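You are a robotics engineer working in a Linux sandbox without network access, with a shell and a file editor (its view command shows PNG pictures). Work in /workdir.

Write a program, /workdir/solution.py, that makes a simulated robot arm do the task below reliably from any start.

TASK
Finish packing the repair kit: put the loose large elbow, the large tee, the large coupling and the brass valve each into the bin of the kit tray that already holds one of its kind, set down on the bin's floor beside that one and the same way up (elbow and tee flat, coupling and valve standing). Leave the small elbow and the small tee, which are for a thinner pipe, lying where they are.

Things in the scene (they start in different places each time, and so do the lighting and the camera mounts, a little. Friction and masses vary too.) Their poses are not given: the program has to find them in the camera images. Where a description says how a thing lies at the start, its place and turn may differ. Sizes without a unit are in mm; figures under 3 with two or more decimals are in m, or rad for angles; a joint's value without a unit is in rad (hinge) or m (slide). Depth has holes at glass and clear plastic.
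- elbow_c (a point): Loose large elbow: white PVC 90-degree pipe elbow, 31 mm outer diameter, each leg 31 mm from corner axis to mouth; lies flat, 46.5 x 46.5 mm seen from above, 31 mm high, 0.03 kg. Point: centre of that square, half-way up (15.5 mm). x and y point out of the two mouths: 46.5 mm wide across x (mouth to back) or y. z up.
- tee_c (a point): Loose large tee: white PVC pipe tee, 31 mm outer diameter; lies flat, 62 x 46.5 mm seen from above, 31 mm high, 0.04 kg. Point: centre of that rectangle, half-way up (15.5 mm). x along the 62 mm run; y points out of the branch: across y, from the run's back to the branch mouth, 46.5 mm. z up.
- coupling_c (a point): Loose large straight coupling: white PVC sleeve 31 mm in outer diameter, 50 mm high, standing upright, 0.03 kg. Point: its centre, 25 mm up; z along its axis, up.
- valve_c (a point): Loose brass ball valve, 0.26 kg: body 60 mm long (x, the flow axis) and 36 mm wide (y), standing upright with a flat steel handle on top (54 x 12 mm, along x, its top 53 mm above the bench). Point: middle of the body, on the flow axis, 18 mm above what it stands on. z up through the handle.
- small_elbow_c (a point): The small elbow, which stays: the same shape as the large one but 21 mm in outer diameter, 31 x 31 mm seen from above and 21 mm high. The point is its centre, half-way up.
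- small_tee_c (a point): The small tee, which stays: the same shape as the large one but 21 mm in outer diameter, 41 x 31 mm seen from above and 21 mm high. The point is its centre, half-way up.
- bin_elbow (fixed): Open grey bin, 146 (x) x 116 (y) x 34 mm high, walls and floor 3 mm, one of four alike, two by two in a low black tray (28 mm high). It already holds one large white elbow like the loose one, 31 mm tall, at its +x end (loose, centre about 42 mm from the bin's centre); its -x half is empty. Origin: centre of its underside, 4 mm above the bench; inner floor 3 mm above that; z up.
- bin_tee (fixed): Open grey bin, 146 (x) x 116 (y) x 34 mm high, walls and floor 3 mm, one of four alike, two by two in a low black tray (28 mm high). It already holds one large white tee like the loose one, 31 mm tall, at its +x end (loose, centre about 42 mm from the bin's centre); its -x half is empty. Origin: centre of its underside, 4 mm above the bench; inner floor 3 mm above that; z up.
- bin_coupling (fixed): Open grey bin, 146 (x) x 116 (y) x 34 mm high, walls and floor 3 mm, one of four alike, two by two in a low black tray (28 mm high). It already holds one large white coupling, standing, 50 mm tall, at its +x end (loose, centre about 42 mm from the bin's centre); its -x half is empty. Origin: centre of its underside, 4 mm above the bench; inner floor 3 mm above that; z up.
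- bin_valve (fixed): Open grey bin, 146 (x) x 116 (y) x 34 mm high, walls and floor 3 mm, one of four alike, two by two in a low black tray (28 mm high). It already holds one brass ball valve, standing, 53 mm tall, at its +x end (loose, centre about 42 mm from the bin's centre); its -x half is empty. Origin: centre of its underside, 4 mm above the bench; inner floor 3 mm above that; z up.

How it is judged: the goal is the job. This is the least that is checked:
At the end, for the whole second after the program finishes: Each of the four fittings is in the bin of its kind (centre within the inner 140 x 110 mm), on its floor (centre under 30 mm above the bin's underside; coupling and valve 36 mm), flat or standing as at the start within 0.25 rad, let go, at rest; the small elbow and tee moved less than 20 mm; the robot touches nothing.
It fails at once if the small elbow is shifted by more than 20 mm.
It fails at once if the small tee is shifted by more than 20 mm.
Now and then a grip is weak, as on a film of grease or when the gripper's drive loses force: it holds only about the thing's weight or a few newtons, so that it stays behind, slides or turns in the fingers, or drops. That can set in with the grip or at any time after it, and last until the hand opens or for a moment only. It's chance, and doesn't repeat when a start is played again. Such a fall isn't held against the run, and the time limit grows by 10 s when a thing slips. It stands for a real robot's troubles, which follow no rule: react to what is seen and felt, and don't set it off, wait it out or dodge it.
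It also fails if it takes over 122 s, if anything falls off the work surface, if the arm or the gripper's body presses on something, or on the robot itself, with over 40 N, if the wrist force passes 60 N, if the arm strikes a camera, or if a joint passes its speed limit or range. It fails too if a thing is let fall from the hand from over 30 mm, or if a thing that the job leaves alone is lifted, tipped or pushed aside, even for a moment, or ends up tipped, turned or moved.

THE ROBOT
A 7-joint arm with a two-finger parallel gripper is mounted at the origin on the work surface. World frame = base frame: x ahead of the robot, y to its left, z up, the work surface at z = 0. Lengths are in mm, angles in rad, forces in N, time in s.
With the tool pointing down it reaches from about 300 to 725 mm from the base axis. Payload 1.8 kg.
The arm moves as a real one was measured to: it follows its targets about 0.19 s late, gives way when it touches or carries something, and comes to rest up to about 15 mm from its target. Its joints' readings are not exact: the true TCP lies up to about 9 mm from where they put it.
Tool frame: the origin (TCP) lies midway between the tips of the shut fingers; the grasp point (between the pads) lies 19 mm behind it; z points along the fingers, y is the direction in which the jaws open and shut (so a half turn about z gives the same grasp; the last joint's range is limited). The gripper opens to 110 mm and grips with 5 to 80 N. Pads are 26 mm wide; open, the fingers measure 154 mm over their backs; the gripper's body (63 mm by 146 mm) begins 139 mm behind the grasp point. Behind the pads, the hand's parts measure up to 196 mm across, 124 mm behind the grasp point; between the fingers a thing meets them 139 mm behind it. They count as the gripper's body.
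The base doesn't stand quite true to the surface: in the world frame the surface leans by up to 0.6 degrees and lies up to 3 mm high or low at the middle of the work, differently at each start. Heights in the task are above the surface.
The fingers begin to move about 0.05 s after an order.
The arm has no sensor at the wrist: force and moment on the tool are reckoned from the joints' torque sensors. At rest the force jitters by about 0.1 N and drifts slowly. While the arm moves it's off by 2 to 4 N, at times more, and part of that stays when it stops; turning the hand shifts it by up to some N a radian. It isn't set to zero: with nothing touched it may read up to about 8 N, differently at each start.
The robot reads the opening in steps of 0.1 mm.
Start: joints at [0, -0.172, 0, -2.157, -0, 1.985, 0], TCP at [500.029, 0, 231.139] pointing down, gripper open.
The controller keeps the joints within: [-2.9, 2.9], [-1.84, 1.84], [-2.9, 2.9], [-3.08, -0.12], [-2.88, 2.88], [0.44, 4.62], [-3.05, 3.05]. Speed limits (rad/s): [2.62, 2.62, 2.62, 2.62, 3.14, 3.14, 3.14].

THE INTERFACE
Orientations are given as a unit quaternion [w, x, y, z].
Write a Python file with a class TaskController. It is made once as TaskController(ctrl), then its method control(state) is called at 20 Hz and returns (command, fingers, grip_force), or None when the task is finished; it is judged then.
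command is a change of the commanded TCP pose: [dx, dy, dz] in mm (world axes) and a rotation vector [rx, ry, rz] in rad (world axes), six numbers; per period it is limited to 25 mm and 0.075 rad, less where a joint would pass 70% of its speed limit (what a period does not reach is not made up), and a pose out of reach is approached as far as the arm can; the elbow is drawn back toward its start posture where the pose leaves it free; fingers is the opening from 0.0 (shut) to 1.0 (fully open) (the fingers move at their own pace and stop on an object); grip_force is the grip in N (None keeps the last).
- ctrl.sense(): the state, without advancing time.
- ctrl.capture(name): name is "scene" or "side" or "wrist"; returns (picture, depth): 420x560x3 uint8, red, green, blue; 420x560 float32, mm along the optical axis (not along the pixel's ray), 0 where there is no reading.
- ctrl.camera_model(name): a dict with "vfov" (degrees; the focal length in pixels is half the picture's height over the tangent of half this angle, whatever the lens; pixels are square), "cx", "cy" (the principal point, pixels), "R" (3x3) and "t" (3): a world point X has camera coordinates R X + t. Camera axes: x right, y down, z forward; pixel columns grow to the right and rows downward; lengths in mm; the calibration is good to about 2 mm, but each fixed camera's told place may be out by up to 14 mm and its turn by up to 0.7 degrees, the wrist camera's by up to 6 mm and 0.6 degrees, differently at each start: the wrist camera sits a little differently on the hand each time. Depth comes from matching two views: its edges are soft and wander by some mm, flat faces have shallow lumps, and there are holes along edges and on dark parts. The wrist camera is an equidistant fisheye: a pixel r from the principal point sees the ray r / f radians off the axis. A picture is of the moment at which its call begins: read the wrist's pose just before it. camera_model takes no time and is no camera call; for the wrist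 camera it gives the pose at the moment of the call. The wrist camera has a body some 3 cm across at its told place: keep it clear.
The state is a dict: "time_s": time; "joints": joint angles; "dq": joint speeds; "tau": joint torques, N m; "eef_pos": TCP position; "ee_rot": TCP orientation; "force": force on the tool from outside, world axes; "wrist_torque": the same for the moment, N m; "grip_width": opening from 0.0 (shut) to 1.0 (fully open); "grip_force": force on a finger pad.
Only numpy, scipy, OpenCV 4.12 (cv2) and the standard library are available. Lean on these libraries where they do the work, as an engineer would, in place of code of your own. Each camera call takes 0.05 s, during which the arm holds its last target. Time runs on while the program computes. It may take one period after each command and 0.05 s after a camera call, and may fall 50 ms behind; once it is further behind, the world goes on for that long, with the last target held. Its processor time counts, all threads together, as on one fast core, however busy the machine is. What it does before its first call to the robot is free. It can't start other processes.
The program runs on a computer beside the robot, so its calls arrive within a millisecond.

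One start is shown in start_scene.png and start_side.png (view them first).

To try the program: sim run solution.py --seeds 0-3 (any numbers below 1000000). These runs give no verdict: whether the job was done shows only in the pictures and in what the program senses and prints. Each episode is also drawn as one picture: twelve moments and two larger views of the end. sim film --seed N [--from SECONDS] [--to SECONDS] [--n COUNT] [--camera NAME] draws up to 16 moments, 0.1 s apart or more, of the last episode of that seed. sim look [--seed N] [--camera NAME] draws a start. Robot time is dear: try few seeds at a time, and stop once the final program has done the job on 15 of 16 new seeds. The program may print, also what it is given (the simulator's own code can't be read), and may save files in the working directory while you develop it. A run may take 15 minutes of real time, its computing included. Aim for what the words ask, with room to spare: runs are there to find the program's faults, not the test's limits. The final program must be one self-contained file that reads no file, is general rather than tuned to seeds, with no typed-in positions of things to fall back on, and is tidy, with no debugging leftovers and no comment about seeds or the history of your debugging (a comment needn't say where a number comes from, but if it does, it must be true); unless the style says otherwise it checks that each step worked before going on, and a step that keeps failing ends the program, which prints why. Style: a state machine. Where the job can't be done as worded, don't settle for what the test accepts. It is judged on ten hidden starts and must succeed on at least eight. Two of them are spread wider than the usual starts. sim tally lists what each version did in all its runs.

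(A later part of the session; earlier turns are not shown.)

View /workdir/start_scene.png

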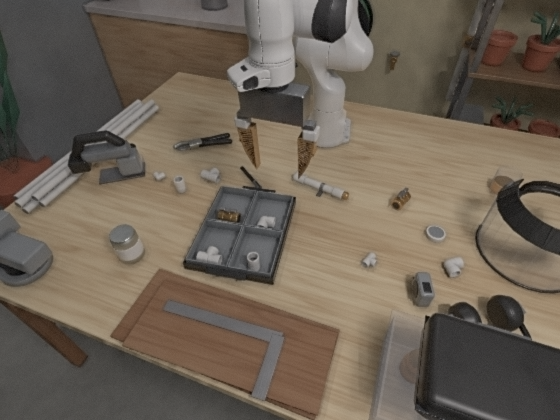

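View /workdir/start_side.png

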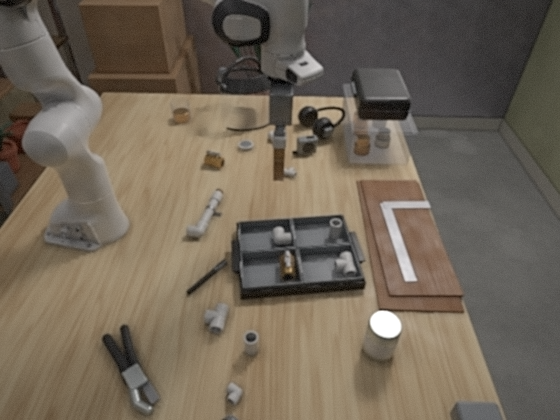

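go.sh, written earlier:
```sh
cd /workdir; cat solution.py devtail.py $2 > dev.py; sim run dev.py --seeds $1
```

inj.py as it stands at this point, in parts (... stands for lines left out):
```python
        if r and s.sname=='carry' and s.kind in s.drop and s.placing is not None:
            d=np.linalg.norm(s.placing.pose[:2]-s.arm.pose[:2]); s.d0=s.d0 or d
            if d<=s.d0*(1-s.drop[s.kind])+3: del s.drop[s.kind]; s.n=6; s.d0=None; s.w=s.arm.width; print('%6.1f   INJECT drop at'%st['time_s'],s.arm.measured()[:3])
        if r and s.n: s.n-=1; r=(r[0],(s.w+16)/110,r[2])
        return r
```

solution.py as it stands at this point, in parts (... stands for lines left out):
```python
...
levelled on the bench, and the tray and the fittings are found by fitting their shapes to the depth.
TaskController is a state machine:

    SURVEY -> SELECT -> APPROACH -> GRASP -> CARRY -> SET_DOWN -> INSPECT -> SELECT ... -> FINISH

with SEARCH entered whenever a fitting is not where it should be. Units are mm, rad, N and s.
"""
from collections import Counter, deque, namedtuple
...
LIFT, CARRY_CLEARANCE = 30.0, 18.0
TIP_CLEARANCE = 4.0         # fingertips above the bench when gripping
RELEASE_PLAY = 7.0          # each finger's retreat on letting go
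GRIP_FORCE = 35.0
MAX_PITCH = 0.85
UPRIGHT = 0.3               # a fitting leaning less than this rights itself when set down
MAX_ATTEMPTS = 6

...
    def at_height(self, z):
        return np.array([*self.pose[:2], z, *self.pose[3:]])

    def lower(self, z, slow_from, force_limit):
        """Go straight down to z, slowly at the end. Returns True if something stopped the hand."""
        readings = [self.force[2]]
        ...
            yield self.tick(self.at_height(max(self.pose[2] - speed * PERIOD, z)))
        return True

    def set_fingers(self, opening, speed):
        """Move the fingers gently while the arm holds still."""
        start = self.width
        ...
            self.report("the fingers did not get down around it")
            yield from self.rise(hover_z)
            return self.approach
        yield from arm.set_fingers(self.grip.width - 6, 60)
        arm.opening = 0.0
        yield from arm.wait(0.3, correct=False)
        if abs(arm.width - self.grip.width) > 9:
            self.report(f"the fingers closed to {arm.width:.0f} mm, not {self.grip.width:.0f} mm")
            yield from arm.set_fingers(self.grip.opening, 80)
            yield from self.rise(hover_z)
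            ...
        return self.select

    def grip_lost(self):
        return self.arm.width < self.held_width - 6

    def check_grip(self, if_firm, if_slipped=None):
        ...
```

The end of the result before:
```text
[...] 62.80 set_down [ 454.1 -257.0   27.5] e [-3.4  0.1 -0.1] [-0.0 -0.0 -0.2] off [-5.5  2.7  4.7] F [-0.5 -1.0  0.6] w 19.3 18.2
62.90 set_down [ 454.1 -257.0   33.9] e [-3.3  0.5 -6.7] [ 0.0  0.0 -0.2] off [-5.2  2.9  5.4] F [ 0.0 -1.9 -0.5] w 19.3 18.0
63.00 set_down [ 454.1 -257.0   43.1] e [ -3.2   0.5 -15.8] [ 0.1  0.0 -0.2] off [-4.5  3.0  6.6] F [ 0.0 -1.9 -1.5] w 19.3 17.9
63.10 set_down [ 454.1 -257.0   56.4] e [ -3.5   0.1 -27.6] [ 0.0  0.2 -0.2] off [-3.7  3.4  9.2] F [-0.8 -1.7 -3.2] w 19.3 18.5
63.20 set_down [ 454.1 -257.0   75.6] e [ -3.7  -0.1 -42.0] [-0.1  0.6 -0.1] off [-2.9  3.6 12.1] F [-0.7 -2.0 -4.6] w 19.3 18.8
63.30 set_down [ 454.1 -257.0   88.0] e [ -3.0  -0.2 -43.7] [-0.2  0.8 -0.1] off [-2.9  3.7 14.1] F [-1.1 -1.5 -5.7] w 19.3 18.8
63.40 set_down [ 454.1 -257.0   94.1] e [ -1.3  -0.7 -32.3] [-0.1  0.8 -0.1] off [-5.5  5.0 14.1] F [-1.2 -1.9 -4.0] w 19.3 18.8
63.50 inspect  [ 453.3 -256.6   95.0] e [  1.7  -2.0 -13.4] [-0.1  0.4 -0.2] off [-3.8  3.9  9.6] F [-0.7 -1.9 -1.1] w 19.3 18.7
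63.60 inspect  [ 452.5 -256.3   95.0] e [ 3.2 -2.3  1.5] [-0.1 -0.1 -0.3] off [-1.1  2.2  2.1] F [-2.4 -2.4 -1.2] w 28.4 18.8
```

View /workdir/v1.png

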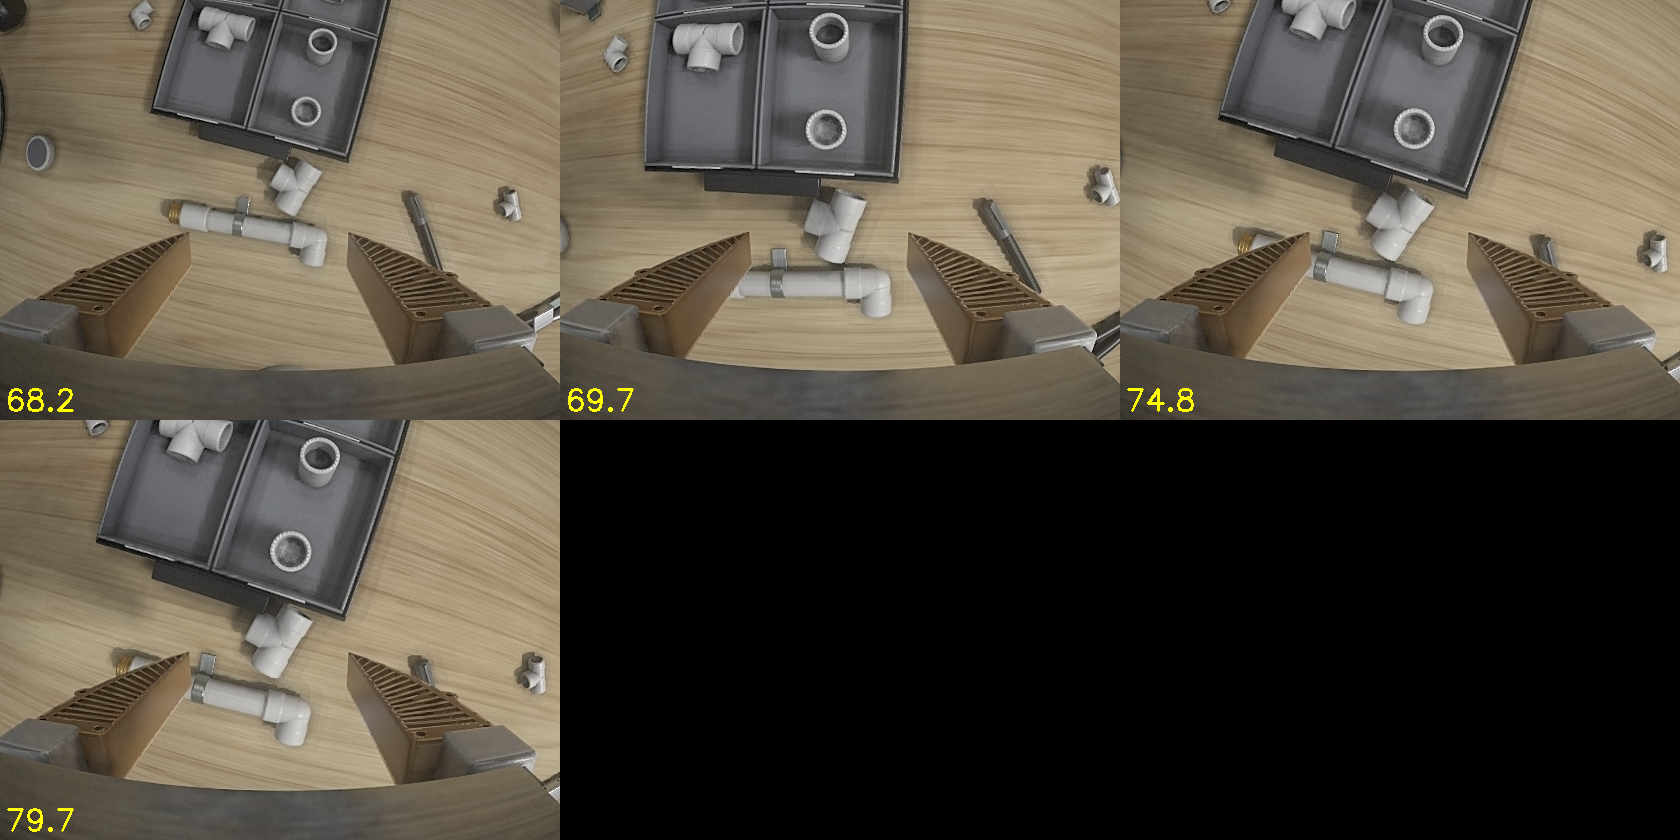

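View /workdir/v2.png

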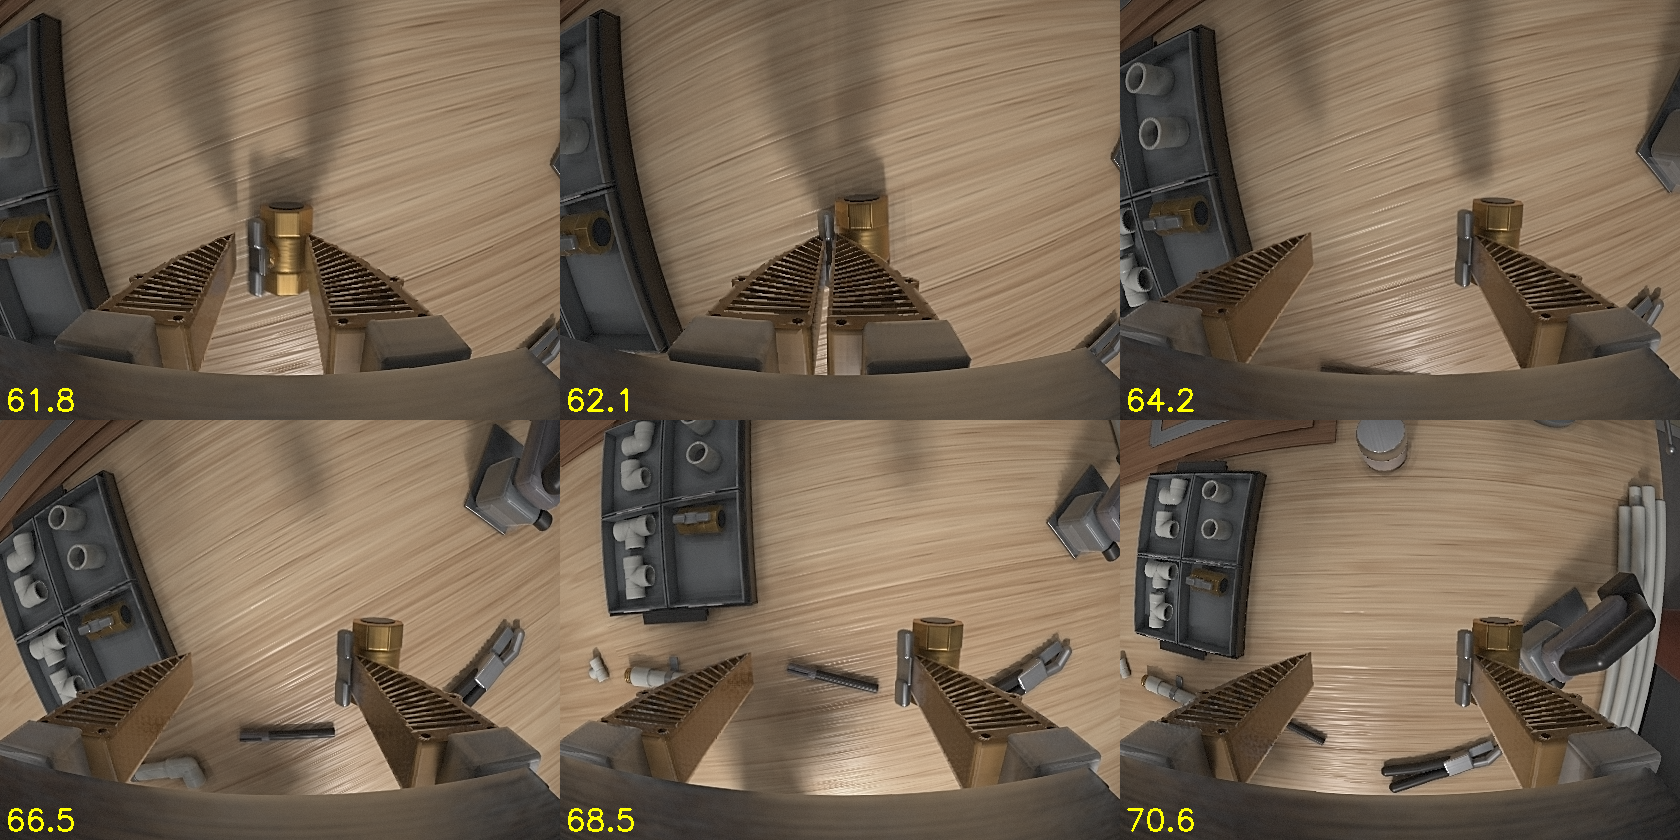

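```bash
cd /workdir; python3 - <<'E'
s=open('solution.py').read()
def rep(a,b,n=1):
    global s
    assert s.count(a)==n,(a,s.count(a)); s=s.replace(a,b)
rep('''    for yaw in np.arange(24) * np.pi / 12:
''','''    level_axes = sorted(part.rotation.T, key=lambda axis: abs(axis[2]))[:2]
    for yaw in (azimuth(axis) + quarter * np.pi / 2 for axis in level_axes for quarter in range(4)):
''')
rep("np.linspace(-32, 32, 7)","np.linspace(-32, 32, 9)")
rep('''        yield from arm.set_fingers(self.grip.width - 6, 60)
        arm.opening = 0.0
        yield from arm.wait(0.3, correct=False)
        if abs(arm.width - self.grip.width) > 9:
''','''        yield from arm.set_fingers(self.grip.width - SQUEEZE, 60)
        yield from arm.wait(0.2, correct=False)
        if abs(arm.width - self.grip.width) > 8:
''')
rep("GRIP_FORCE = 35.0\n","GRIP_FORCE = 35.0\nSQUEEZE = 14.0              # the fingers are sent only this far past contact, so they never snap shut\n")
rep("self.held_width - 6","self.held_width - 5")
rep("        if width < 5:\n","        if width < self.arm.opening + 1.5:\n")
rep('''        held = self.look().held_part(self.held)
        if held is None:        # if the fingers have closed in, it hangs from their tips
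            held = self.held._replace(centre=np.array([0.0, 0.0, 22.0])) if self.grip_lost() else self.held
''','''        held = self.look().held_part(self.held) or self.held
''')
rep('''        return self.arm.width < self.held_width - 5''','''        return self.arm.width < max(self.held_width - 5, self.arm.opening + 1.5)''')
a=s.index('    def lower(self'); b=s.index('    def set_fingers')
s=s[:a]+'''    def lower(self, z, slow_from, force_limit, abort=None):
        """Go straight down to z, slowly at the end, or until the hand meets something."""
        readings, trims = [self.force[2]], deque([self.trim.copy()], 8)
        pace, overdue = 10.0, 0
        while not (abort and abort()) and (self.pose[2] > z or self.measured()[2] > z + 1.0):
            force = self.force[2]
            limit = force_limit if pace < 30 else max(force_limit, 6.0)     # the reading is noisier at speed
            overdue += self.pose[2] <= z
            if force - np.median(readings[-16:]) > limit or force - readings[0] > limit + 4 or overdue > 10:
                self.trim = trims[0]
                self.recent.extend([np.append(self.at_height(self.measured()[2]), 0.0)] * len(self.LAG))
                yield self.tick(self.recent[0][:5], correct=False)
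                return
            readings.append(force)
            trims.append(self.trim.copy())
            pace = min(pace + 12, 90, 22 + 4 * max(self.pose[2] - slow_from, 0))
            yield self.tick(self.at_height(max(self.pose[2] - pace * PERIOD, z)))

'''+s[b:]
rep('''SURVEY -> SELECT -> APPROACH -> GRASP -> CARRY -> SET_DOWN -> INSPECT -> SELECT ... -> FINISH

with SEARCH entered whenever a fitting is not where it should be. Units are mm, rad, N and s.''','''survey -> select -> approach -> grasp -> carry -> aim -> set_down -> inspect -> select ... -> review

A fitting that slips goes through set_aside, one that gets away through search; both lead back to
approach, which also rights a fitting that has fallen over. Units are mm, rad, N and s.''')
open('solution.py','w').write(s)
s=open('inj.py').read()
s=s.replace("s.n=6;","s.n=4;").replace("(s.w+16)/110","(s.w+8)/110")
open('inj.py','w').write(s)
E
sed -n '/^# -.* planning/,$p' solution.py
```

```bash
cd /workdir; time bash go.sh 19-22 inj.py | grep -v '   held'
```

```text
# -------------------------------------------------------------------------------------- planning

def hand_rotation(yaw, pitch):
    return Rotation.from_euler("ZY", [yaw, pitch]).as_matrix() @ TOOL_DOWN


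def outline_table():
    """Points on the fingers, the gap between them, the gripper's body and the wrist.

    Each row is x, y, z with the fingers shut, and how far y moves per mm that they open.
    """
    rows = [(x, 0, 0, share) for x in (-PAD_HALF_WIDTH, 0, PAD_HALF_WIDTH) for share in np.linspace(-0.5, 0.5, 9)]
    for behind in (0, 7, 14, 21, 28, 35, 43, 52, 65, 80, 100, 120, 143):
        thickness = np.interp(behind, *FINGER_TAPER)
        section = [(x, thickness) for x in np.linspace(-1, 1, 5) * PAD_HALF_WIDTH]
        section += [(x, y) for x in (-PAD_HALF_WIDTH, PAD_HALF_WIDTH) for y in (0, thickness / 2)]
        rows += [(x, side * y, -behind, side / 2) for x, y in section for side in (-1, 1)]
    rows += [(x, y, -155, 0) for x in (-35, 0, 35) for y in np.linspace(-78, 78, 9)]
    rows += [(x, y, z, 0) for x in (-60, 0, 90) for y in (-50, 0, 50) for z in (-205, -280, -350)]
    return np.array(rows, float)


HAND_OUTLINE = outline_table()


def hand_outline(opening):
    return HAND_OUTLINE[:, :3] + np.outer(HAND_OUTLINE[:, 3], (0, opening, 0))


def reachable(position, yaw, pitch):
    """Whether the wrist stays in the arm's comfortable range for this hand pose."""
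    wrist = position - WRIST_TO_TCP * hand_rotation(yaw, pitch)[:, 2]
    radius = np.linalg.norm(wrist[:2])
    return radius > 245 and np.hypot(radius - 70, wrist[2] - 333) < 690 and abs(yaw - azimuth(position)) < 2.3


def yaw_near(yaw, position):
    return azimuth(position) + wrap(yaw - azimuth(position))


def righting_turn(up, yaw):
    """The change of pitch that brings the axis `up` as near to vertical as it can get."""
    return -np.arctan2(up @ rot_z(yaw)[:, 0], up[2])


def jaw_options(part):
    """(yaw of the hand, width between the jaws, slope of the gripped axis) for each way to grip."""
    if part.kind != "coupling":
        axes = [(part.rotation[:, axis], width) for axis, width in part.shape.grips]
    elif part.lean < UPRIGHT:
        axes = [(rot_z(angle)[:, 0], 31.0) for angle in np.arange(12) * np.pi / 12]
    else:
        axes = [(np.cross(part.up, (0, 0, 1)), 31.0)]
    return [(yaw_near(azimuth(axis) + quarter, part.centre), width, abs(axis[2]))
            for axis, width in axes if abs(axis[2]) < 0.75 for quarter in (-np.pi / 2, np.pi / 2)]


def square_grips(part, floor):
    """(pose, width, cost) of grips across the middle; slanted so that a fallen fitting can be righted."""
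    for yaw, width, slope in jaw_options(part):
        turns = [righting_turn(part.up, yaw) if part.lean > UPRIGHT else 0.0]
        if part.kind != "valve" and abs(turns[0]) > 1.1:
            turns.append(righting_turn(-part.up, yaw))
        for turn in turns:
            for pitch in -np.sign(turn) * np.array([0.0, 0.3, 0.62, 0.78, 0.92]) if turn else [0.0]:
                final_pitch = pitch + turn
                cost = 25 * slope + 11 * (width > WIDE_GRIP) + 3 * pitch ** 2
                if abs(final_pitch) > MAX_PITCH:
                    final_pitch, cost = pitch, cost + 22
                depth = min((height - TIP_CLEARANCE - PAD_HALF_WIDTH * abs(np.sin(angle))) / np.cos(angle)
                            for height, angle in ((part.centre[2] - floor, pitch), (part.shape.rest_height, final_pitch)))
                position = part.centre + np.clip(depth, 2.0, 15.0) * hand_rotation(yaw, pitch)[:, 2]
                yield np.array([*position, yaw, pitch]), width, cost + 3 * final_pitch ** 2


def pinches(part, floor):
    """(pose, width, cost) of upright grips wherever two faces oppose, for a fitting that lies wedged."""
    skin = part.skin() - (*part.centre[:2], 0)
    normals = part.shape.distance(part.shape.skin)[1] @ part.rotation.T
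    level_axes = sorted(part.rotation.T, key=lambda axis: abs(axis[2]))[:2]
    for yaw in (azimuth(axis) + quarter * np.pi / 2 for axis in level_axes for quarter in range(4)):
        x, y, z = (skin @ rot_z(yaw)).T
        facing = normals @ rot_z(yaw)[:, 1]
        for tip in np.linspace(floor + TIP_CLEARANCE, z.max() - 15, 4):
            for offset in np.linspace(-32, 32, 9):
                swept = (np.abs(x - offset) < PAD_HALF_WIDTH + 2) & (z > tip - 2)
                if swept.sum() < 25:
                    continue
                low, high = y[swept].min(), y[swept].max()
                left, right = swept & (y < low + 1.5), swept & (y > high - 1.5)
                mismatch = np.hypot(x[left].mean() - x[right].mean(), z[left].mean() - z[right].mean())
                if (min(-facing[left].mean(), facing[right].mean()) > 0.7 and mismatch < 12 and high - low > 25
                        and min(z[left].mean(), z[right].mean()) > tip + 2):
                    xy = part.centre[:2] + rot_z(yaw)[:2, :2] @ (offset, (low + high) / 2)
                    yield np.array([*xy, tip, yaw_near(yaw, xy), 0.0]), high - low, 24 + 0.2 * abs(offset) + 0.3 * mismatch


def plan_grasp(part, obstacles, support, current_yaw):
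    """The grasp that best combines room for the fingers with little turning of the hand."""
    floor = max(support, min(part.skin()[:, 2].min() - 3, support + 10))
    found = []
    for grips in (square_grips, pinches):
        options = [(pose, width, play, cost + 1.5 * abs(pose[3] - current_yaw) + (pose[3] - azimuth(pose)) ** 2)
                   for pose, width, cost in grips(part, floor) if reachable(pose[:3], *pose[3:])
                   for play in (4.0, 6.0, 9.0, 12.0)]
        if options:
            bodies = [hand_outline(width + 2 * play) @ hand_rotation(*pose[3:]).T + pose[:3] for pose, width, play, _ in options]
            found += [Grasp(pose, width, width + 2 * play, gap, 3.5 * min(gap, play + 2, 10) + 0.3 * (min(gap, 20) + play) - cost)
                      for (pose, width, play, cost), gap in zip(options, obstacles.clearance(np.array(bodies), floor)) if gap > 1]
        if found and best_scored(found).gap > 4.5:
            break
    return best_scored(found) if found else None


def plan_placing(held, width, spots, yaws, pitch, obstacles, floor, current_yaw):
    """The best hand pose for setting the held fitting down on one of the (xy, cost) spots."""
    body = np.concatenate([hand_outline(width + 2 * RELEASE_PLAY), held.skin()[:200]])
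    options, bodies = [], []
    for yaw in yaws:
        rotation = hand_rotation(yaw, pitch)
        turned, centre = body @ rotation.T, rotation @ held.centre
        height = floor - min((held.skin() @ rotation[2]).min(), turned[:, 2].min())
        for xy, cost in spots:
            position = np.array([*(xy - centre[:2]), height])
            heading = yaw_near(yaw, position)
            if reachable(position, heading, pitch):
                cost += 1.5 * abs(heading - current_yaw) + abs(heading - azimuth(position)) ** 2
                options.append((np.array([*position, heading, pitch]), cost))
                bodies.append(turned + position)
    if not options:
        return None
    gaps = obstacles.clearance(np.array(bodies), floor)
    return best_scored(Placing(pose, floor, gap, 2 * min(gap, 8) + min(gap, 16) - cost)
                       for (pose, cost), gap in zip(options, gaps))


def plan_route(start, goal, obstacles, radius, slanted=False):
    """A curve of hand poses that passes over as little as it can, and the height to clear along it."""
    needed = np.maximum(obstacles.grown(radius).heights, obstacles.grown(105).heights - 70)
    if slanted:
        needed = np.maximum(needed, obstacles.grown(240).heights - 50)
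    s = np.linspace(0, 1, 80)[:, None]
    straight = start + s * (goal - start)
    across = (goal - start)[[1, 0]] * (-1, 1)
    bends = np.array([(first, second) for first in np.linspace(-0.45, 0.45, 7) for second in np.linspace(-0.45, 0.45, 7)])
    curves = straight[:, :2] + (bends @ np.hstack([3 * s * (1 - s) ** 2, 3 * s * s * (1 - s)]).T)[..., None] * across
    heights = needed[obstacles.cells(curves)]
    steps = np.linalg.norm(np.diff(curves, axis=1), axis=2)
    reach = np.linalg.norm(curves, axis=2)
    ends = reach[0, [0, -1]]
    overreach = np.maximum(reach.max(1) - max(ends.max(), 660), 0) + np.maximum(min(ends.min(), 330) - reach.min(1), 0)
    toll = 1 + 0.5 * (heights > 14) + 1.5 * (heights > BIN_RIM + 4)
    best = ((steps * toll[:, 1:]).sum(1) + 4 * heights.max(1) + 100 * overreach).argmin()
    straight[:, :2] = curves[best]
    return straight, heights[best]


def ramp_over(path, heights):
    """A smooth height profile that stays above the given heights along the path."""
    along = np.concatenate([[0.0], np.cumsum(np.linalg.norm(np.diff(path[:, :2], axis=0), axis=1))])
    apart = np.abs(along - along[:, None])
    ramps = (heights - 0.5 * np.maximum(apart - 20, 0)).max(1)
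    weights = np.maximum(20 - apart, 0)
    return weights @ ramps / weights.sum(1)


# --------------------------------------------------------------------------------- state machine

class TaskController:
    """Each state is a generator method that yields commands and returns the next state."""

    def __init__(self, ctrl):
        self.arm = Arm(ctrl.sense())
        self.camera = WristCamera(ctrl)
        self.map = HeightMap()
        self.clutter = None         # the things outside the tray that stay where they are
        self.bench_z = 0.0          # the bench in the arm's coordinates, near the hand
        self.bench_seen = []        # (x, y, bench_z) of every view
        self.view = None            # the latest one
        self.tray = None
        self.twins = {}             # kind -> the fitting that the tray held from the start, in the tray's frame
        self.parts = {}             # kind -> the fitting to be packed, as last seen
        self.packed = set()
        self.reviewed = False       # whether the tray has been looked over since the last grasp
        self.attempts = Counter()
        self.kind = None            # the fitting being worked on
        self.grip = None            # its planned grasp
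        self.held = None            # its pose in the tool frame
        self.held_width = None
        self.weak_grip = False
        self.placing = None         # where it is to be set down
        self.commands = self.run()

    def control(self, state):
        self.arm.update(state)
        return next(self.commands, None)

    def run(self):
        state = self.survey
        try:
            while state:
                state = yield from state()
        except Failure as failure:
            print(f"Stopped in state {state.__name__}: {failure}")

    def report(self, message):
        print(f"{self.arm.state['time_s']:6.1f} s  {self.kind}: {message}")

    # States

    def survey(self):
        """Find the tray, which bin holds what, and the four loose fittings."""
        if not any(self.camera.calibrate() for _ in range(3)):
            raise Failure("the wrist camera does not show the fingers")
        for count, position in enumerate((None, *SURVEY_POSITIONS)):
            if position:
                yield from self.arm.move([*position, SURVEY_HEIGHT, 0.0, 0.0], TRAVEL_SPEED)
                yield from self.arm.settle(6.0)
            view = self.look()
            self.tray = self.tray or view.find_tray()
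            if not self.tray:
                continue
            for part in view.upright_parts():
                known = self.parts
                if self.tray.covers(part.centre[:2]):
                    known, part = self.twins, part.moved(0.0, -self.tray.centre).moved(-self.tray.yaw, (0, 0))
                if part.kind in KINDS and (part.kind not in known or part.score > known[part.kind].score):
                    known[part.kind] = part
            bins = {self.bin_for(kind) for kind in self.twins}
            if count >= 2 and len(bins) == sum(part.score > SURE_FIT for part in self.parts.values()) == len(KINDS):
                break
        if not self.tray:
            raise Failure("the tray was not found")
        if len(bins) < len(KINDS) or len(self.parts) < len(KINDS):
            raise Failure(f"found only {sorted(self.parts)} loose and {sorted(self.twins)} in {len(bins)} bins")
        clutter = HeightMap(self.map.heights)
        for part in self.parts.values():
            clutter.erase(part, 14)
        clutter.heights[clutter.footprint(self.tray.rim_points()[:, :2], 10)] = 0
        self.clutter = clutter.grown(4)
        return self.select

    def select(self):
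        """Take next the nearest fitting that leaves the fingers room."""
        yield self.arm.tick()
        waiting = [kind for kind in KINDS if kind not in self.packed]
        if not waiting and not self.reviewed:
            return self.review
        if not waiting:
            print("All four fittings are packed.")
            return None

        def cost(kind):
            grip = self.plan_grip(kind)
            distance = np.linalg.norm(self.parts[kind].centre[:2] - self.arm.pose[:2])
            return distance + (200 * max(8 - grip.gap, 0) + 1000 * (grip.width > WIDE_GRIP) if grip else 5000)

        self.kind = min(waiting, key=cost)
        return self.approach

    def approach(self):
        """Hover over the fitting, turned as for the grasp, and measure it from there."""
        self.count_attempt()
        for _ in range(2):
            xy, grip = self.parts[self.kind].centre[:2], self.plan_grip(self.kind)
            yield from self.travel(xy, grip.pose[3] if grip else azimuth(xy), HOVER_HEIGHT)
            self.map.erase(self.parts[self.kind], 12)
            if not self.locate(self.look(), xy, 45):
                self.report("not where it was seen last")
                return self.search
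            if self.is_packed(self.kind):
                return self.judge()
            self.grip = self.plan_grip(self.kind, self.arm.pose[3])
            if self.grip and abs(self.grip.pose[3] - self.arm.pose[3]) < 0.6:
                break
        if not self.grip:
            raise Failure(f"the {self.kind} is out of reach or leaves the fingers no room")
        return self.grasp

    def grasp(self):
        """Go down around the fitting, close, lift, and check that it came along."""
        arm, part, pose = self.arm, self.parts[self.kind], self.on_bench(self.grip.pose)
        hover_z = arm.pose[2]
        arm.opening, arm.grip_force = self.grip.opening, GRIP_FORCE
        yield from arm.move([*pose[:2], hover_z, *pose[3:]], CARRY_SPEED)
        if (yield from arm.settle(2.5)):
            yield from arm.lower(pose[2], pose[2], 6.0)
        if arm.measured()[2] > pose[2] + 5:
            self.report("the fingers did not get down around it")
            yield from arm.rise(hover_z, CARRY_SPEED)
            return self.approach
        yield from arm.set_fingers(self.grip.width - SQUEEZE, 60)
        yield from arm.wait(0.2, correct=False)
        if abs(arm.width - self.grip.width) > 8:
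< truncated lines 295-316 >
...ing that is slipping down at the nearest place, to take hold of it anew."""
        self.placing = self.plan_right_here()
        if self.placing:
            return self.set_down
        self.placing = min(filter(None, (self.plan_in_bin(), self.plan_on_bench())),
                           key=lambda placing: np.linalg.norm(placing.pose[:2] - self.arm.pose[:2]))
        if not (yield from self.convey(self.placing)):
            return (yield from self.check_grip(self.set_aside, self.set_aside))
        return (yield from self.check_grip(self.aim, self.aim))

    def aim(self):
        """Correct the place by what is seen from right above it."""
        self.placing = self.plan_in_bin() if self.placing.floor else self.plan_right_here() or self.placing
        if not self.placing:
            self.count_attempt()
            return self.set_aside
        pose = self.placing.pose
        yield from self.arm.move([*pose[:2], self.arm.pose[2], *pose[3:]], CARRY_SPEED)
        yield from self.arm.settle(2.0)
        return self.set_down

    def set_down(self):
        """Lower the fitting until it is felt to stand, let go and back out."""
        arm = self.arm
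        pose = self.on_bench(self.placing.pose)
        yield from arm.lower(pose[2] - 7, pose[2] + 6, 3.5, abort=self.grip_lost)
        height = arm.measured()[2] - pose[2]
        if self.grip_lost() and height > 8:
            return (yield from self.check_grip(self.set_aside, self.set_aside))
        if height > 20:
            self.report(f"met something {height:.0f} mm above where it should stand")
            self.count_attempt()
            yield from arm.rise(arm.pose[2] + 15, CARRY_SPEED)
            yield from arm.wait(0.3)
            return (yield from self.check_grip(self.aim, self.aim))
        tool = tool_rotation(arm.state)
        centre = tool @ self.held.centre + arm.measured()[:3] - (0, 0, self.bench_z)
        self.parts[self.kind] = Part(self.kind, tool @ self.held.rotation, centre, self.held.score)
        yield from arm.wait(0.1, correct=False)
        yield from arm.set_fingers(max(self.held_width, arm.width) + 2 * RELEASE_PLAY, 60)
        yield from arm.wait(0.15, correct=False)
        self.held = None
        yield from arm.rise(self.bench_z + HOVER_HEIGHT, CARRY_SPEED)
        return self.inspect

    def inspect(self):
        """See whether the fitting stands in its bin."""
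        xy = self.parts[self.kind].centre[:2]
        yield from self.travel(xy, self.arm.pose[3], HOVER_HEIGHT)
        if not self.locate(self.look(), xy, 70):
            self.report("not where it was set down")
            return self.search
        return self.judge()

    def search(self):
        """Look for a fitting that got away: around the hand first, then all over the bench."""
        self.held = None
        self.map.erase(self.parts[self.kind], 10)
        yield from self.arm.set_fingers(min(self.arm.width + 14, MAX_OPENING), 80)
        yield from self.arm.rise(self.bench_z + HOVER_HEIGHT + 20, CARRY_SPEED)
        here = self.arm.pose[:2]
        for radius, yaw, height in ((-40, 0.0, 190), (-110, 0.3, 230)):
            xy = here * np.clip(np.linalg.norm(here) + radius, 320, 620) / np.linalg.norm(here)
            yield from self.travel(xy, azimuth(xy) + yaw, height)
            if self.locate(self.look(), here, 350):
                return self.judge()
        for position in sorted(SURVEY_POSITIONS, key=lambda xy: np.linalg.norm(xy - here)):
            yield from self.travel(np.array(position), 0.0, SURVEY_HEIGHT)
            if self.locate(self.look(), self.arm.pose[:2], 480):
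                return self.judge()
        raise Failure(f"the {self.kind} was lost and not found again")

    def review(self):
        """Look over the whole tray; a fitting that does not show as packed is taken up again."""
        xy = self.tray.centre * (1 - 85 / np.linalg.norm(self.tray.centre))
        yield from self.travel(xy, azimuth(xy), 220)
        view = self.look()
        for self.kind in KINDS:
            if not (self.locate(view, self.parts[self.kind].centre[:2], 45) and self.is_packed(self.kind)):
                self.report("needs a closer look")
                self.packed.remove(self.kind)
        self.reviewed = True
        return self.select

    # Checks

    def count_attempt(self):
        self.attempts[self.kind] += 1
        if self.attempts[self.kind] > MAX_ATTEMPTS:
            raise Failure(f"the {self.kind} is still not packed after {MAX_ATTEMPTS} attempts")

    def look(self):
        self.view = view = View(self.camera, self.tray, self.held)
        self.bench_z, self.tray = view.bench_z, view.tray
        self.bench_seen.append((*view.tcp[:2], view.bench_z))
        self.map.add_view(view)
        return view

    def bench_along(self, path):
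        """The bench's z below each pose of a path, going by its slope between the views so far."""
        seen = np.array(self.bench_seen) - np.mean(self.bench_seen, 0)
        slope = np.linalg.lstsq(seen[:, :2], seen[:, 2], rcond=0.1)[0]
        return self.bench_z + (path[:, :2] - self.view.tcp[:2]) @ slope

    def locate(self, view, near, radius):
        """Find the current fitting, in whatever pose, among what is not known to be something else."""
        found = []
        others = self.placed_twins() + [part for kind, part in self.parts.items() if kind != self.kind]
        for points in view.blobs(self.kind == "valve", near, radius):
            unknown = points[:, 2] > self.clutter.at(points[:, :2]) + 5
            for other in others:
                unknown &= (np.linalg.norm(points - other.centre, axis=1) > 50) | (other.distance(points) > 6)
            if unknown.sum() < 50:
                continue
            part = view.fit(self.kind, points[unknown])
            if part.score < 0.9:
                fallen = view.fit(self.kind, points[unknown], any_pose=True)
                part = fallen if fallen.score > part.score + 0.07 else part
            place_taken = (self.clutter.at(part.centre[:2]) > part.centre[2] + 3
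                           or any(np.linalg.norm(other.centre - part.centre) < 22 for other in others))
            if part.score > FAIR_FIT and np.linalg.norm(part.centre[:2] - near) < radius and not place_taken and view.shows(part):
                found.append(part)
        if found:
            self.parts[self.kind] = best_scored(found)
        return bool(found)

    def placed_twins(self):
        return [twin.moved(self.tray.yaw, self.tray.centre) for twin in self.twins.values()]

    def bin_for(self, kind):
        return tuple(np.where(self.twins[kind].centre[:2] > 0, 1, -1).tolist())

    def is_packed(self, kind):
        part = self.parts[kind]
        return (self.tray.bin_of(part.centre[:2]) == self.bin_for(kind)
                and part.lean < 0.2 and part.centre[2] < BIN_FLOOR + part.shape.rest_height + 5)

    def judge(self):
        """The next state, now that the current fitting has been seen lying free."""
        if not self.is_packed(self.kind):
            self.report(f"not packed yet, leaning {self.parts[self.kind].lean:.2f} rad")
            return self.approach
        self.report("packed")
        self.packed.add(self.kind)
        return self.select

    def grip_lost(self):
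        return self.arm.width < max(self.held_width - 5, self.arm.opening + 1.5)

    def grip_changed(self):
        """Whether the fitting is getting away, or the grip has newly gone weak."""
        return self.grip_lost() or (not self.weak_grip and self.arm.state["grip_force"] < GRIP_FORCE / 3)

    def check_grip(self, if_firm, if_slipping):
        """The next state, according to how the fitting now sits between the fingers."""
        for _ in range(10):
            before = self.arm.width
            yield self.arm.tick()
            if abs(self.arm.width - before) < 0.5:
                break
        width, force = self.arm.width, self.arm.state["grip_force"]
        if width < self.arm.opening + 1.5:
            self.report("slipped out of the fingers")
            return self.search
        held = self.look().held_part(self.held) or self.held
        shift = np.linalg.norm(held.centre - self.held.centre)
        turn = Rotation.from_matrix(held.rotation @ self.held.rotation.T).magnitude()
        self.weak_grip = force < GRIP_FORCE / 3
        firm = shift < 8 and turn < UPRIGHT and not self.weak_grip and not self.grip_lost()
        self.held, self.held_width = held, width
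        if firm:
            return if_firm
        self.report(f"is held with {force:.0f} N, has slid {shift:.0f} mm and turned {turn:.2f} rad")
        return if_slipping

    # Plans

    def on_bench(self, pose):
        return pose + (0, 0, self.bench_z, 0, 0)

    def obstacles(self, handled):
        """Everything that stands around while the given kind of fitting is handled."""
        contents = self.placed_twins() + [self.parts[kind] for kind in self.packed - {handled}]
        obstacles = HeightMap(self.map.heights)
        obstacles.redraw_tray(self.view, contents)
        return obstacles

    def plan_grip(self, kind, yaw=None):
        part = self.parts[kind]
        obstacles = self.obstacles(kind)
        obstacles.erase(part, 6)
        obstacles.draw(self.tray.rim_points())
        support = BIN_FLOOR if self.tray.covers(part.centre[:2]) else 0.0
        return plan_grasp(part, obstacles, support, self.arm.pose[3] if yaw is None else yaw)

    def righting_pitch(self):
        """The hand's pitch at which the held fitting is the right way up."""
        if abs(self.held.up[1]) > 0.7:      # it leans toward a finger, which no pitch can mend
            return self.arm.pose[4]
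        up = self.held._replace(rotation=hand_rotation(0.0, self.arm.pose[4]) @ self.held.rotation).up
        pitch = self.arm.pose[4] + righting_turn(up, 0.0)
        if self.kind != "valve":
            pitch = wrap(pitch, np.pi)
        return 0.0 if abs(pitch) < 0.12 else pitch

    def plan_in_bin(self):
        """A place in the empty half of the fitting's bin, or None if it cannot be set down there."""
        pitch = self.righting_pitch()
        if abs(pitch) > MAX_PITCH + 0.1 or abs(self.held.up[1]) > np.sin(UPRIGHT):
            return None
        middle = self.tray.bin_centre(self.bin_for(self.kind))
        away = np.sign(middle[0] - self.twins[self.kind].centre[0])
        spots = [(self.tray.to_world(middle + (away * x, y)), 0.1 * np.hypot(x - 25, y))
                 for x in range(10, 41, 5) for y in (-24, -12, -4, 0, 4, 12, 24)]
        placing = plan_placing(self.held, self.held_width, spots, self.tray.yaw + np.arange(4) * np.pi / 2, pitch,
                               self.obstacles(self.kind), BIN_FLOOR, self.arm.pose[3])
        return placing if placing and placing.gap > 3.5 else None

    def resting_pitch(self):
        """As righting_pitch, but a fitting that cannot be righted in one go is left on a side."""
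        pitch = self.righting_pitch()
        return pitch if abs(pitch) < MAX_PITCH + 0.1 else wrap(pitch, np.pi / 2)

    def plan_right_here(self):
        """The place straight below the hand, or None if it is not free."""
        pose = self.arm.pose
        if abs(self.resting_pitch() - pose[4]) > UPRIGHT:
            return None
        xy = pose[:2] + (hand_rotation(*pose[3:]) @ self.held.centre)[:2]
        placing = plan_placing(self.held, self.held_width, [(xy, 0.0)], [pose[3]], pose[4],
                               self.obstacles(self.kind), self.view.support_height(xy), pose[3])
        return placing if placing and placing.gap > 3.5 else None

    def plan_on_bench(self):
        """A free place on the bench near the hand."""
        obstacles = self.obstacles(self.kind)
        here = self.arm.pose[:2]
        grid = here + np.stack(np.meshgrid(*[np.arange(-400, 401, 20)] * 2), -1).reshape(-1, 2)
        reach = np.linalg.norm(grid, axis=1)
        grid = grid[(reach > 330) & (reach < 680) & (grid[:, 0] > 250) & self.map.seen[self.map.cells(grid)]]
        grid = grid[obstacles.grown(48).at(grid) < 4.5]
        costs = 0.08 * np.linalg.norm(grid - here, axis=1) + 6 * (obstacles.grown(70).at(grid) > 4.5)
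        if self.resting_pitch() != self.righting_pitch():       # it must then be reached at a slant
            costs += 0.2 * np.abs(np.linalg.norm(grid, axis=1) - 510)
        spots = [(grid[i], costs[i]) for i in costs.argsort()[:40]]
        placing = plan_placing(self.held, self.held_width, spots, self.arm.pose[3] + np.arange(8) * np.pi / 4,
                               self.resting_pitch(), obstacles, 0.0, self.arm.pose[3])
        if not placing or placing.gap < 3.5:
            raise Failure(f"there is no free place to set the {self.kind} down")
        return placing

    # Motions

    def travel(self, xy, yaw, height):
        """Bring the open, empty hand above a point, over everything on the way."""
        arm = self.arm
        path, heights = plan_route(arm.pose, np.array([*xy, 0.0, yaw_near(yaw, xy), 0.0]), self.map, 80, arm.pose[4] != 0)
        safe_z = self.bench_z + heights.max() + 25
        if arm.pose[2] < safe_z - 5:
            yield from arm.move(arm.at_height(safe_z), TRAVEL_SPEED)
        arm.opening = MAX_OPENING
        path[:, 2] = np.maximum(np.linspace(arm.pose[2], self.bench_z + height, len(path)),
                                self.bench_z + ramp_over(path, heights) + 20)
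        path[0] = arm.pose
        yield from arm.follow(path, TRAVEL_SPEED)
        yield from arm.wait(0.2)
        if not (yield from arm.settle(4.0)):
            raise Failure("the arm does not get to where it is sent")

    def convey(self, placing):
        """Carry the held fitting to above its place, low but clear of everything. False if the grip fails."""
        arm, skin = self.arm, self.held.skin()
        slanted = max(abs(arm.pose[4]), abs(placing.pose[4])) > 0.2
        radius = max(np.linalg.norm(skin[:, :2], axis=1).max() + 12, self.held_width / 2 + 24) + 25 * slanted
        obstacles = self.obstacles(self.kind)
        unseen = cv2.erode((~self.map.seen).astype(np.uint8), disc(4)) > 0
        obstacles.heights[unseen] = np.maximum(obstacles.heights[unseen], BIN_RIM)
        path, heights = plan_route(arm.pose, placing.pose, obstacles, radius, slanted)
        body = np.concatenate([skin, hand_outline(self.held_width)])
        hang = max(-(body @ hand_rotation(0.0, pitch)[2]).min() for pitch in path[::20, 4].tolist() + [placing.pose[4]])
        path[:, 2] = self.bench_along(path) + ramp_over(path, heights) + hang + CARRY_CLEARANCE
        yield from arm.rise(path[0, 2], 150, abort=self.grip_changed)
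        path[:, 2] = np.maximum(path[:, 2], np.linspace(arm.pose[2], arm.pose[2] - 150, len(path)))
        yield from arm.follow(path, CARRY_SPEED, abort=self.grip_changed)
        yield from arm.settle(3.0, abort=self.grip_changed)
        return not self.grip_changed()
```

```text
seed 19: ran (92.92 s, 1.22 s of it while the program computed)
  peaks (forces smoothed over 0.04 s; joint_speed as a share of its limit): {'wrist_N': 6.77, 'joint_speed': 0.36}
  printed:
    ID 35993
    drops {'coupling': 0.8586183877697271, 'tee': 0.7243199153925924}
       6.7   grasp valve [427.82 266.02   4.     1.18   0.  ] open 60 gap 28 fit 0.94
      15.7   placed [464.1  -17.86   8.84  -0.18   0.  ] gap 14
      16.3 s  valve: packed
             in bin at [-24.42  -1.35] z 25.0 lean 0.00 fit 0.93
      19.7   grasp elbow [366.56 443.56   4.     1.82   0.  ] open 70 gap 17 fit 0.97
      30.4   placed [486.44  99.55   8.59  -0.17   0.  ] gap 10
      31.0 s  elbow: packed
             in bin at [-22.78  -0.51] z 22.5 lean 0.00 fit 0.97
      34.5   grasp coupling [ 525.09 -489.83   10.     -0.26    0.  ] open 55 gap 38 fit 0.97
      41.4   INJECT drop at [606.64 -45.67  66.61]
      41.6 s  coupling: is held with 0 N, has slid 0 mm and turned 0.00 rad
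      41.9 s  coupling: slipped out of the fingers
      44.3 s  coupling: not packed yet, leaning 0.00 rad
      45.8   grasp coupling [608.4  -40.72  17.    -0.     0.  ] open 49 gap 12 fit 0.96
      54.0   placed [643.85  71.    13.37  -0.19   0.  ] gap 16
      54.5 s  coupling: packed
             in bin at [-19.33   1.76] z 32.0 lean 0.00 fit 0.94
      59.2   grasp tee [ 552.69 -389.58    4.     -1.18    0.  ] open 70 gap 40 fit 0.97
      64.0   INJECT drop at [ 590.88 -181.29   56.05]
      64.3 s  tee: is held with 0 N, has slid 0 mm and turned 0.00 rad
      64.5 s  tee: slipped out of the fingers
      67.0 s  tee: not packed yet, leaning 0.00 rad
      69.1   grasp tee [ 594.27 -146.37    4.      1.09    0.  ] open 70 gap 8 fit 0.97
      77.3   placed [ 572.1  -187.26    2.17    0.3     0.  ] gap 30
      77.9 s  tee: not packed yet, leaning 0.00 rad
             in bin at [ -40.65 -146.26] z 15.5 lean 0.00 fit 0.97
      80.4   grasp tee [ 573.49 -189.04    4.     -1.3     0.  ] open 70 gap 40 fit 0.98
      89.4   placed [615.07 -46.02   9.16  -0.19   0.  ] gap 8
      89.9 s  tee: packed
             in bin at [-26.5   -1.09] z 22.5 lean 0.00 fit 0.98
    All four fittings are packed.
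seed 20: ran (117.84 s, 1.79 s of it while the program computed)
  peaks (forces smoothed over 0.04 s; joint_speed as a share of its limit): {'wrist_N': 11.92, 'joint_speed': 0.68}
  printed:
    ID 57138
    drops {'valve': 0.5819967040640256, 'coupling': 0.616578109190036}
       6.5   grasp coupling [436.13 325.68  10.    -0.     0.  ] open 55 gap 30 fit 0.96
      11.8   INJECT drop at [491.25  91.02  74.39]
      12.0 s  coupling: is held with 0 N, has slid 0 mm and turned 0.00 rad
      12.3 s  coupling: is held with 34 N, has slid 12 mm and turned 0.00 rad
      14.3 s  coupling: is held with 34 N, has slid 11 mm and turned 0.03 rad
      16.6   placed [535.75 135.15  28.25   0.01   0.  ] gap 40
      17.1 s  coupling: not packed yet, leaning 0.00 rad
             in bin at [-72.71 145.44] z 25.0 lean 0.00 fit 0.96
      17.6   grasp coupling [540.76 140.26  10.    -0.     0.  ] open 55 gap 40 fit 0.97
      26.9   placed [ 439.94 -128.9    14.03    0.02    0.  ] gap 18
      27.4 s  coupling: packed
             in bin at [-23.77  -0.49] z 32.0 lean 0.00 fit 0.96
      29.8   grasp elbow [ 442.37 -347.5     4.     -1.38    0.  ] open 70 gap 36 fit 0.97
      39.8   placed [591.03  -6.4   10.11   0.01   0.  ] gap 10
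      40.4 s  elbow: packed
             in bin at [-25.8   -0.68] z 22.5 lean 0.00 fit 0.96
      43.2   grasp valve [438.55 217.82   4.     1.85   0.  ] open 60 gap 40 fit 0.93
      48.1   INJECT drop at [442.17 117.52  62.65]
      48.4 s  valve: is held with 0 N, has slid 0 mm and turned 0.00 rad
      48.6 s  valve: slipped out of the fingers
      50.9 s  valve: not packed yet, leaning 0.82 rad
      52.4   grasp valve [441.    86.89  11.76   0.78   0.62] open 44 gap 7 fit 0.96
      55.5 s  valve: the fingers did not get down around it
      57.9   grasp valve [434.65  95.36  13.14   0.78   0.78] open 54 gap 10 fit 0.95
      61.9 s  valve: the fingers closed to 50 mm, not 36 mm
      67.1   grasp valve [430.56 108.94   4.25  -0.76   0.  ] open 68 gap 8 fit 0.98
      74.9   placed [489.25 147.81   2.62  -0.76  -0.02] gap 40
      75.5 s  valve: not packed yet, leaning 1.58 rad
             in bin at [ 22.02 149.09] z 18.1 lean 1.58 fit 0.98
      76.0   grasp valve [486.24 147.52  13.3   -0.75   0.62] open 84 gap 24 fit 0.98
      87.2   placed [487.29 146.58  12.66  -0.75  -0.95] gap 40
      89.1 s  valve: not packed yet, leaning 0.00 rad
             in bin at [ 20.94 140.88] z 18.0 lean 0.00 fit 0.93
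      91.5   grasp valve [486.35 137.     4.     0.81   0.  ] open 60 gap 38 fit 0.93
     100.1   placed [436.77  -7.34  10.1    0.02   0.  ] gap 14
     100.7 s  valve: packed
             in bin at [-24.03  -2.03] z 25.0 lean 0.00 fit 0.92
     103.3   grasp tee [528.98 371.78   4.    -0.8    0.  ] open 70 gap 40 fit 0.97
     113.9   placed [ 596.28 -127.68    9.61    0.01    0.  ] gap 10
     114.5 s  tee: packed
             in bin at [-23.2   -0.08] z 22.5 lean 0.00 fit 0.96
    All four fittings are packed.
seed 21: ran (113.7 s, 2.1 s of it while the program computed)
  peaks (forces smoothed over 0.04 s; joint_speed as a share of its limit): {'wrist_N': 5.69, 'joint_speed': 0.7}
  printed:
    ID 93405
    drops {'elbow': 0.4896307355029357, 'valve': 0.44494911008009974}
       6.6   grasp elbow [438.39 290.59   4.    -0.26   0.  ] open 70 gap 37 fit 0.97
      11.5   INJECT drop at [492.5  196.67  66.83]
      11.8 s  elbow: is held with 0 N, has slid 0 mm and turned 0.00 rad
      12.1 s  elbow: slipped out of the fingers
      14.2 s  elbow: not packed yet, leaning 0.00 rad
      16.2   grasp elbow [613.14 152.05   4.     1.4    0.  ] open 70 gap 10 fit 0.97
      25.9   placed [658.19  53.7    9.31  -0.17   0.  ] gap 9
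      26.5 s  elbow: packed
             in bin at [-22.35  -0.42] z 22.5 lean 0.00 fit 0.97
      28.5   grasp coupling [ 541.26 -281.43   10.     -0.26    0.  ] open 55 gap 40 fit 0.96
      32.2 s  coupling: is held with 3 N, has slid 1 mm and turned 0.00 rad
      35.2   placed [ 538.03 -268.05    6.67   -0.26    0.  ] gap 40
      35.8 s  coupling: not packed yet, leaning 0.00 rad
             in bin at [  64.65 -214.64] z 25.0 lean 0.00 fit 0.98
      36.2   grasp coupling [ 538.99 -269.1    10.     -0.26    0.  ] open 55 gap 40 fit 0.97
      40.7 s  coupling: is held with 2 N, has slid 2 mm and turned 0.00 rad
      44.9   placed [487.58 -39.32  19.18  -0.16   0.  ] gap 20
      45.5 s  coupling: packed
             in bin at [-22.49   0.73] z 32.0 lean 0.00 fit 0.96
      47.5   grasp valve [373.9  353.32   4.     0.83   0.  ] open 60 gap 34 fit 0.93
      52.4   INJECT drop at [418.89 266.77  30.58]
      52.7 s  valve: is held with 0 N, has slid 0 mm and turned 0.00 rad
      52.9 s  valve: slipped out of the fingers
      52.9   placed [441.15 221.79   2.36   0.32   0.  ] gap 30
      55.3 s  valve: not packed yet, leaning 1.98 rad
      57.7   grasp valve [441.51 191.98   5.48   2.01  -0.  ] open 84 gap 28 fit 0.98
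      66.8   placed [418.96 264.49   5.11   1.22   0.4 ] gap 34
      68.3 s  valve: not packed yet, leaning 1.59 rad
             in bin at [-140.6   174.82] z 18.2 lean 1.59 fit 0.98
      68.9   grasp valve [424.27 276.61  13.51   1.24  -0.78] open 84 gap 40 fit 0.97
      80.6   placed [422.91 269.53  12.2    1.24   0.82] gap 25
      82.8 s  valve: not packed yet, leaning 0.00 rad
             in bin at [-139.48  177.  ] z 18.0 lean 0.00 fit 0.93
      85.2   grasp valve [423.24 275.28   4.    -0.33   0.  ] open 60 gap 40 fit 0.94
      94.0   placed [508.57  80.64   9.16  -0.16   0.  ] gap 14
      94.5 s  valve: packed
             in bin at [-24.22   0.8 ] z 25.0 lean 0.00 fit 0.94
      99.4   grasp tee [575.7  377.82   4.    -0.46   0.  ] open 70 gap 28 fit 0.96
     110.2   placed [641.13 -65.4    9.44  -0.16   0.  ] gap 10
     110.8 s  tee: packed
             in bin at [-20.02   0.72] z 22.5 lean 0.00 fit 0.93
    All four fittings are packed.
seed 22: ran (100.12 s, 1.37 s of it while the program computed)
  peaks (forces smoothed over 0.04 s; joint_speed as a share of its limit): {'wrist_N': 6.87, 'joint_speed': 0.57}
  printed:
    ID 53341
    drops {'valve': 0.6709275395538495, 'tee': 0.5908651807518215}
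       6.6   grasp elbow [353.1  392.4    4.    -0.25   0.  ] open 70 gap 36 fit 0.96
      16.0   placed [443.65  51.81   9.     0.08   0.  ] gap 10
      16.7 s  elbow: packed
             in bin at [-23.9   -3.48] z 22.5 lean 0.00 fit 0.95
      19.0   grasp valve [ 605.13 -200.09    4.      1.16    0.  ] open 60 gap 40 fit 0.92
      23.5   INJECT drop at [ 499.48 -176.07   69.72]
      23.7 s  valve: is held with 0 N, has slid 0 mm and turned 0.00 rad
      24.0 s  valve: slipped out of the fingers
      26.3 s  valve: not packed yet, leaning 0.79 rad
      28.3   grasp valve [ 476.23 -164.37    9.52   -1.56   -0.3 ] open 84 gap 10 fit 0.97
      39.3   placed [ 471.89 -203.33    6.63   -0.77    0.51] gap 32
      41.0 s  valve: not packed yet, leaning 0.00 rad
             in bin at [  -0.68 -133.47] z 18.0 lean 0.00 fit 0.93
      43.4   grasp valve [ 478.53 -202.35    4.      0.77    0.  ] open 60 gap 28 fit 0.94
      52.1   placed [447.58 -69.59   9.76   0.07   0.  ] gap 14
      52.7 s  valve: packed
             in bin at [-23.39  -1.56] z 25.0 lean 0.00 fit 0.93
      54.4   grasp tee [ 365.59 -343.64    4.      0.15    0.  ] open 70 gap 12 fit 0.96
      59.4   INJECT drop at [ 508.61 -224.52   41.79]
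      59.7 s  tee: is held with 0 N, has slid 0 mm and turned 0.00 rad
      59.9 s  tee: slipped out of the fingers
      59.9   placed [ 538.71 -181.08    2.79    0.1     0.  ] gap 4
      62.2 s  tee: not packed yet, leaning 0.00 rad
      64.2   grasp tee [ 533.65 -171.98    4.     -1.47    0.  ] open 86 gap 25 fit 0.96
      72.1   placed [ 533.78 -211.95    2.49   -1.47    0.  ] gap 40
      72.6 s  tee: not packed yet, leaning 0.00 rad
             in bin at [  52.73 -146.56] z 15.5 lean 0.00 fit 0.96
      75.1   grasp tee [ 534.59 -212.38    4.      0.1     0.  ] open 70 gap 32 fit 0.96
      83.3   placed [598.35 -61.04   9.7    0.07   0.  ] gap 10
      84.0 s  tee: packed
             in bin at [-24.63  -1.96] z 22.5 lean 0.00 fit 0.95
      86.1   grasp coupling [507.93 389.91  10.     0.26   0.  ] open 55 gap 25 fit 0.97
      96.3   placed [598.05  60.34  13.91   0.05   0.  ] gap 16
      96.8 s  coupling: packed
             in bin at [-20.42  -0.09] z 32.0 lean 0.00 fit 0.96
    All four fittings are packed.
seed 19 drawn, picture: /workdir/pics/film_33_19.png
seed 20 drawn, picture: /workdir/pics/film_33_20.png
seed 21 drawn, picture: /workdir/pics/film_33_21.png
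seed 22 drawn, picture: /workdir/pics/film_33_22.png
4 run

real	2m56.752s
user	0m0.032s
sys	0m0.011s
```

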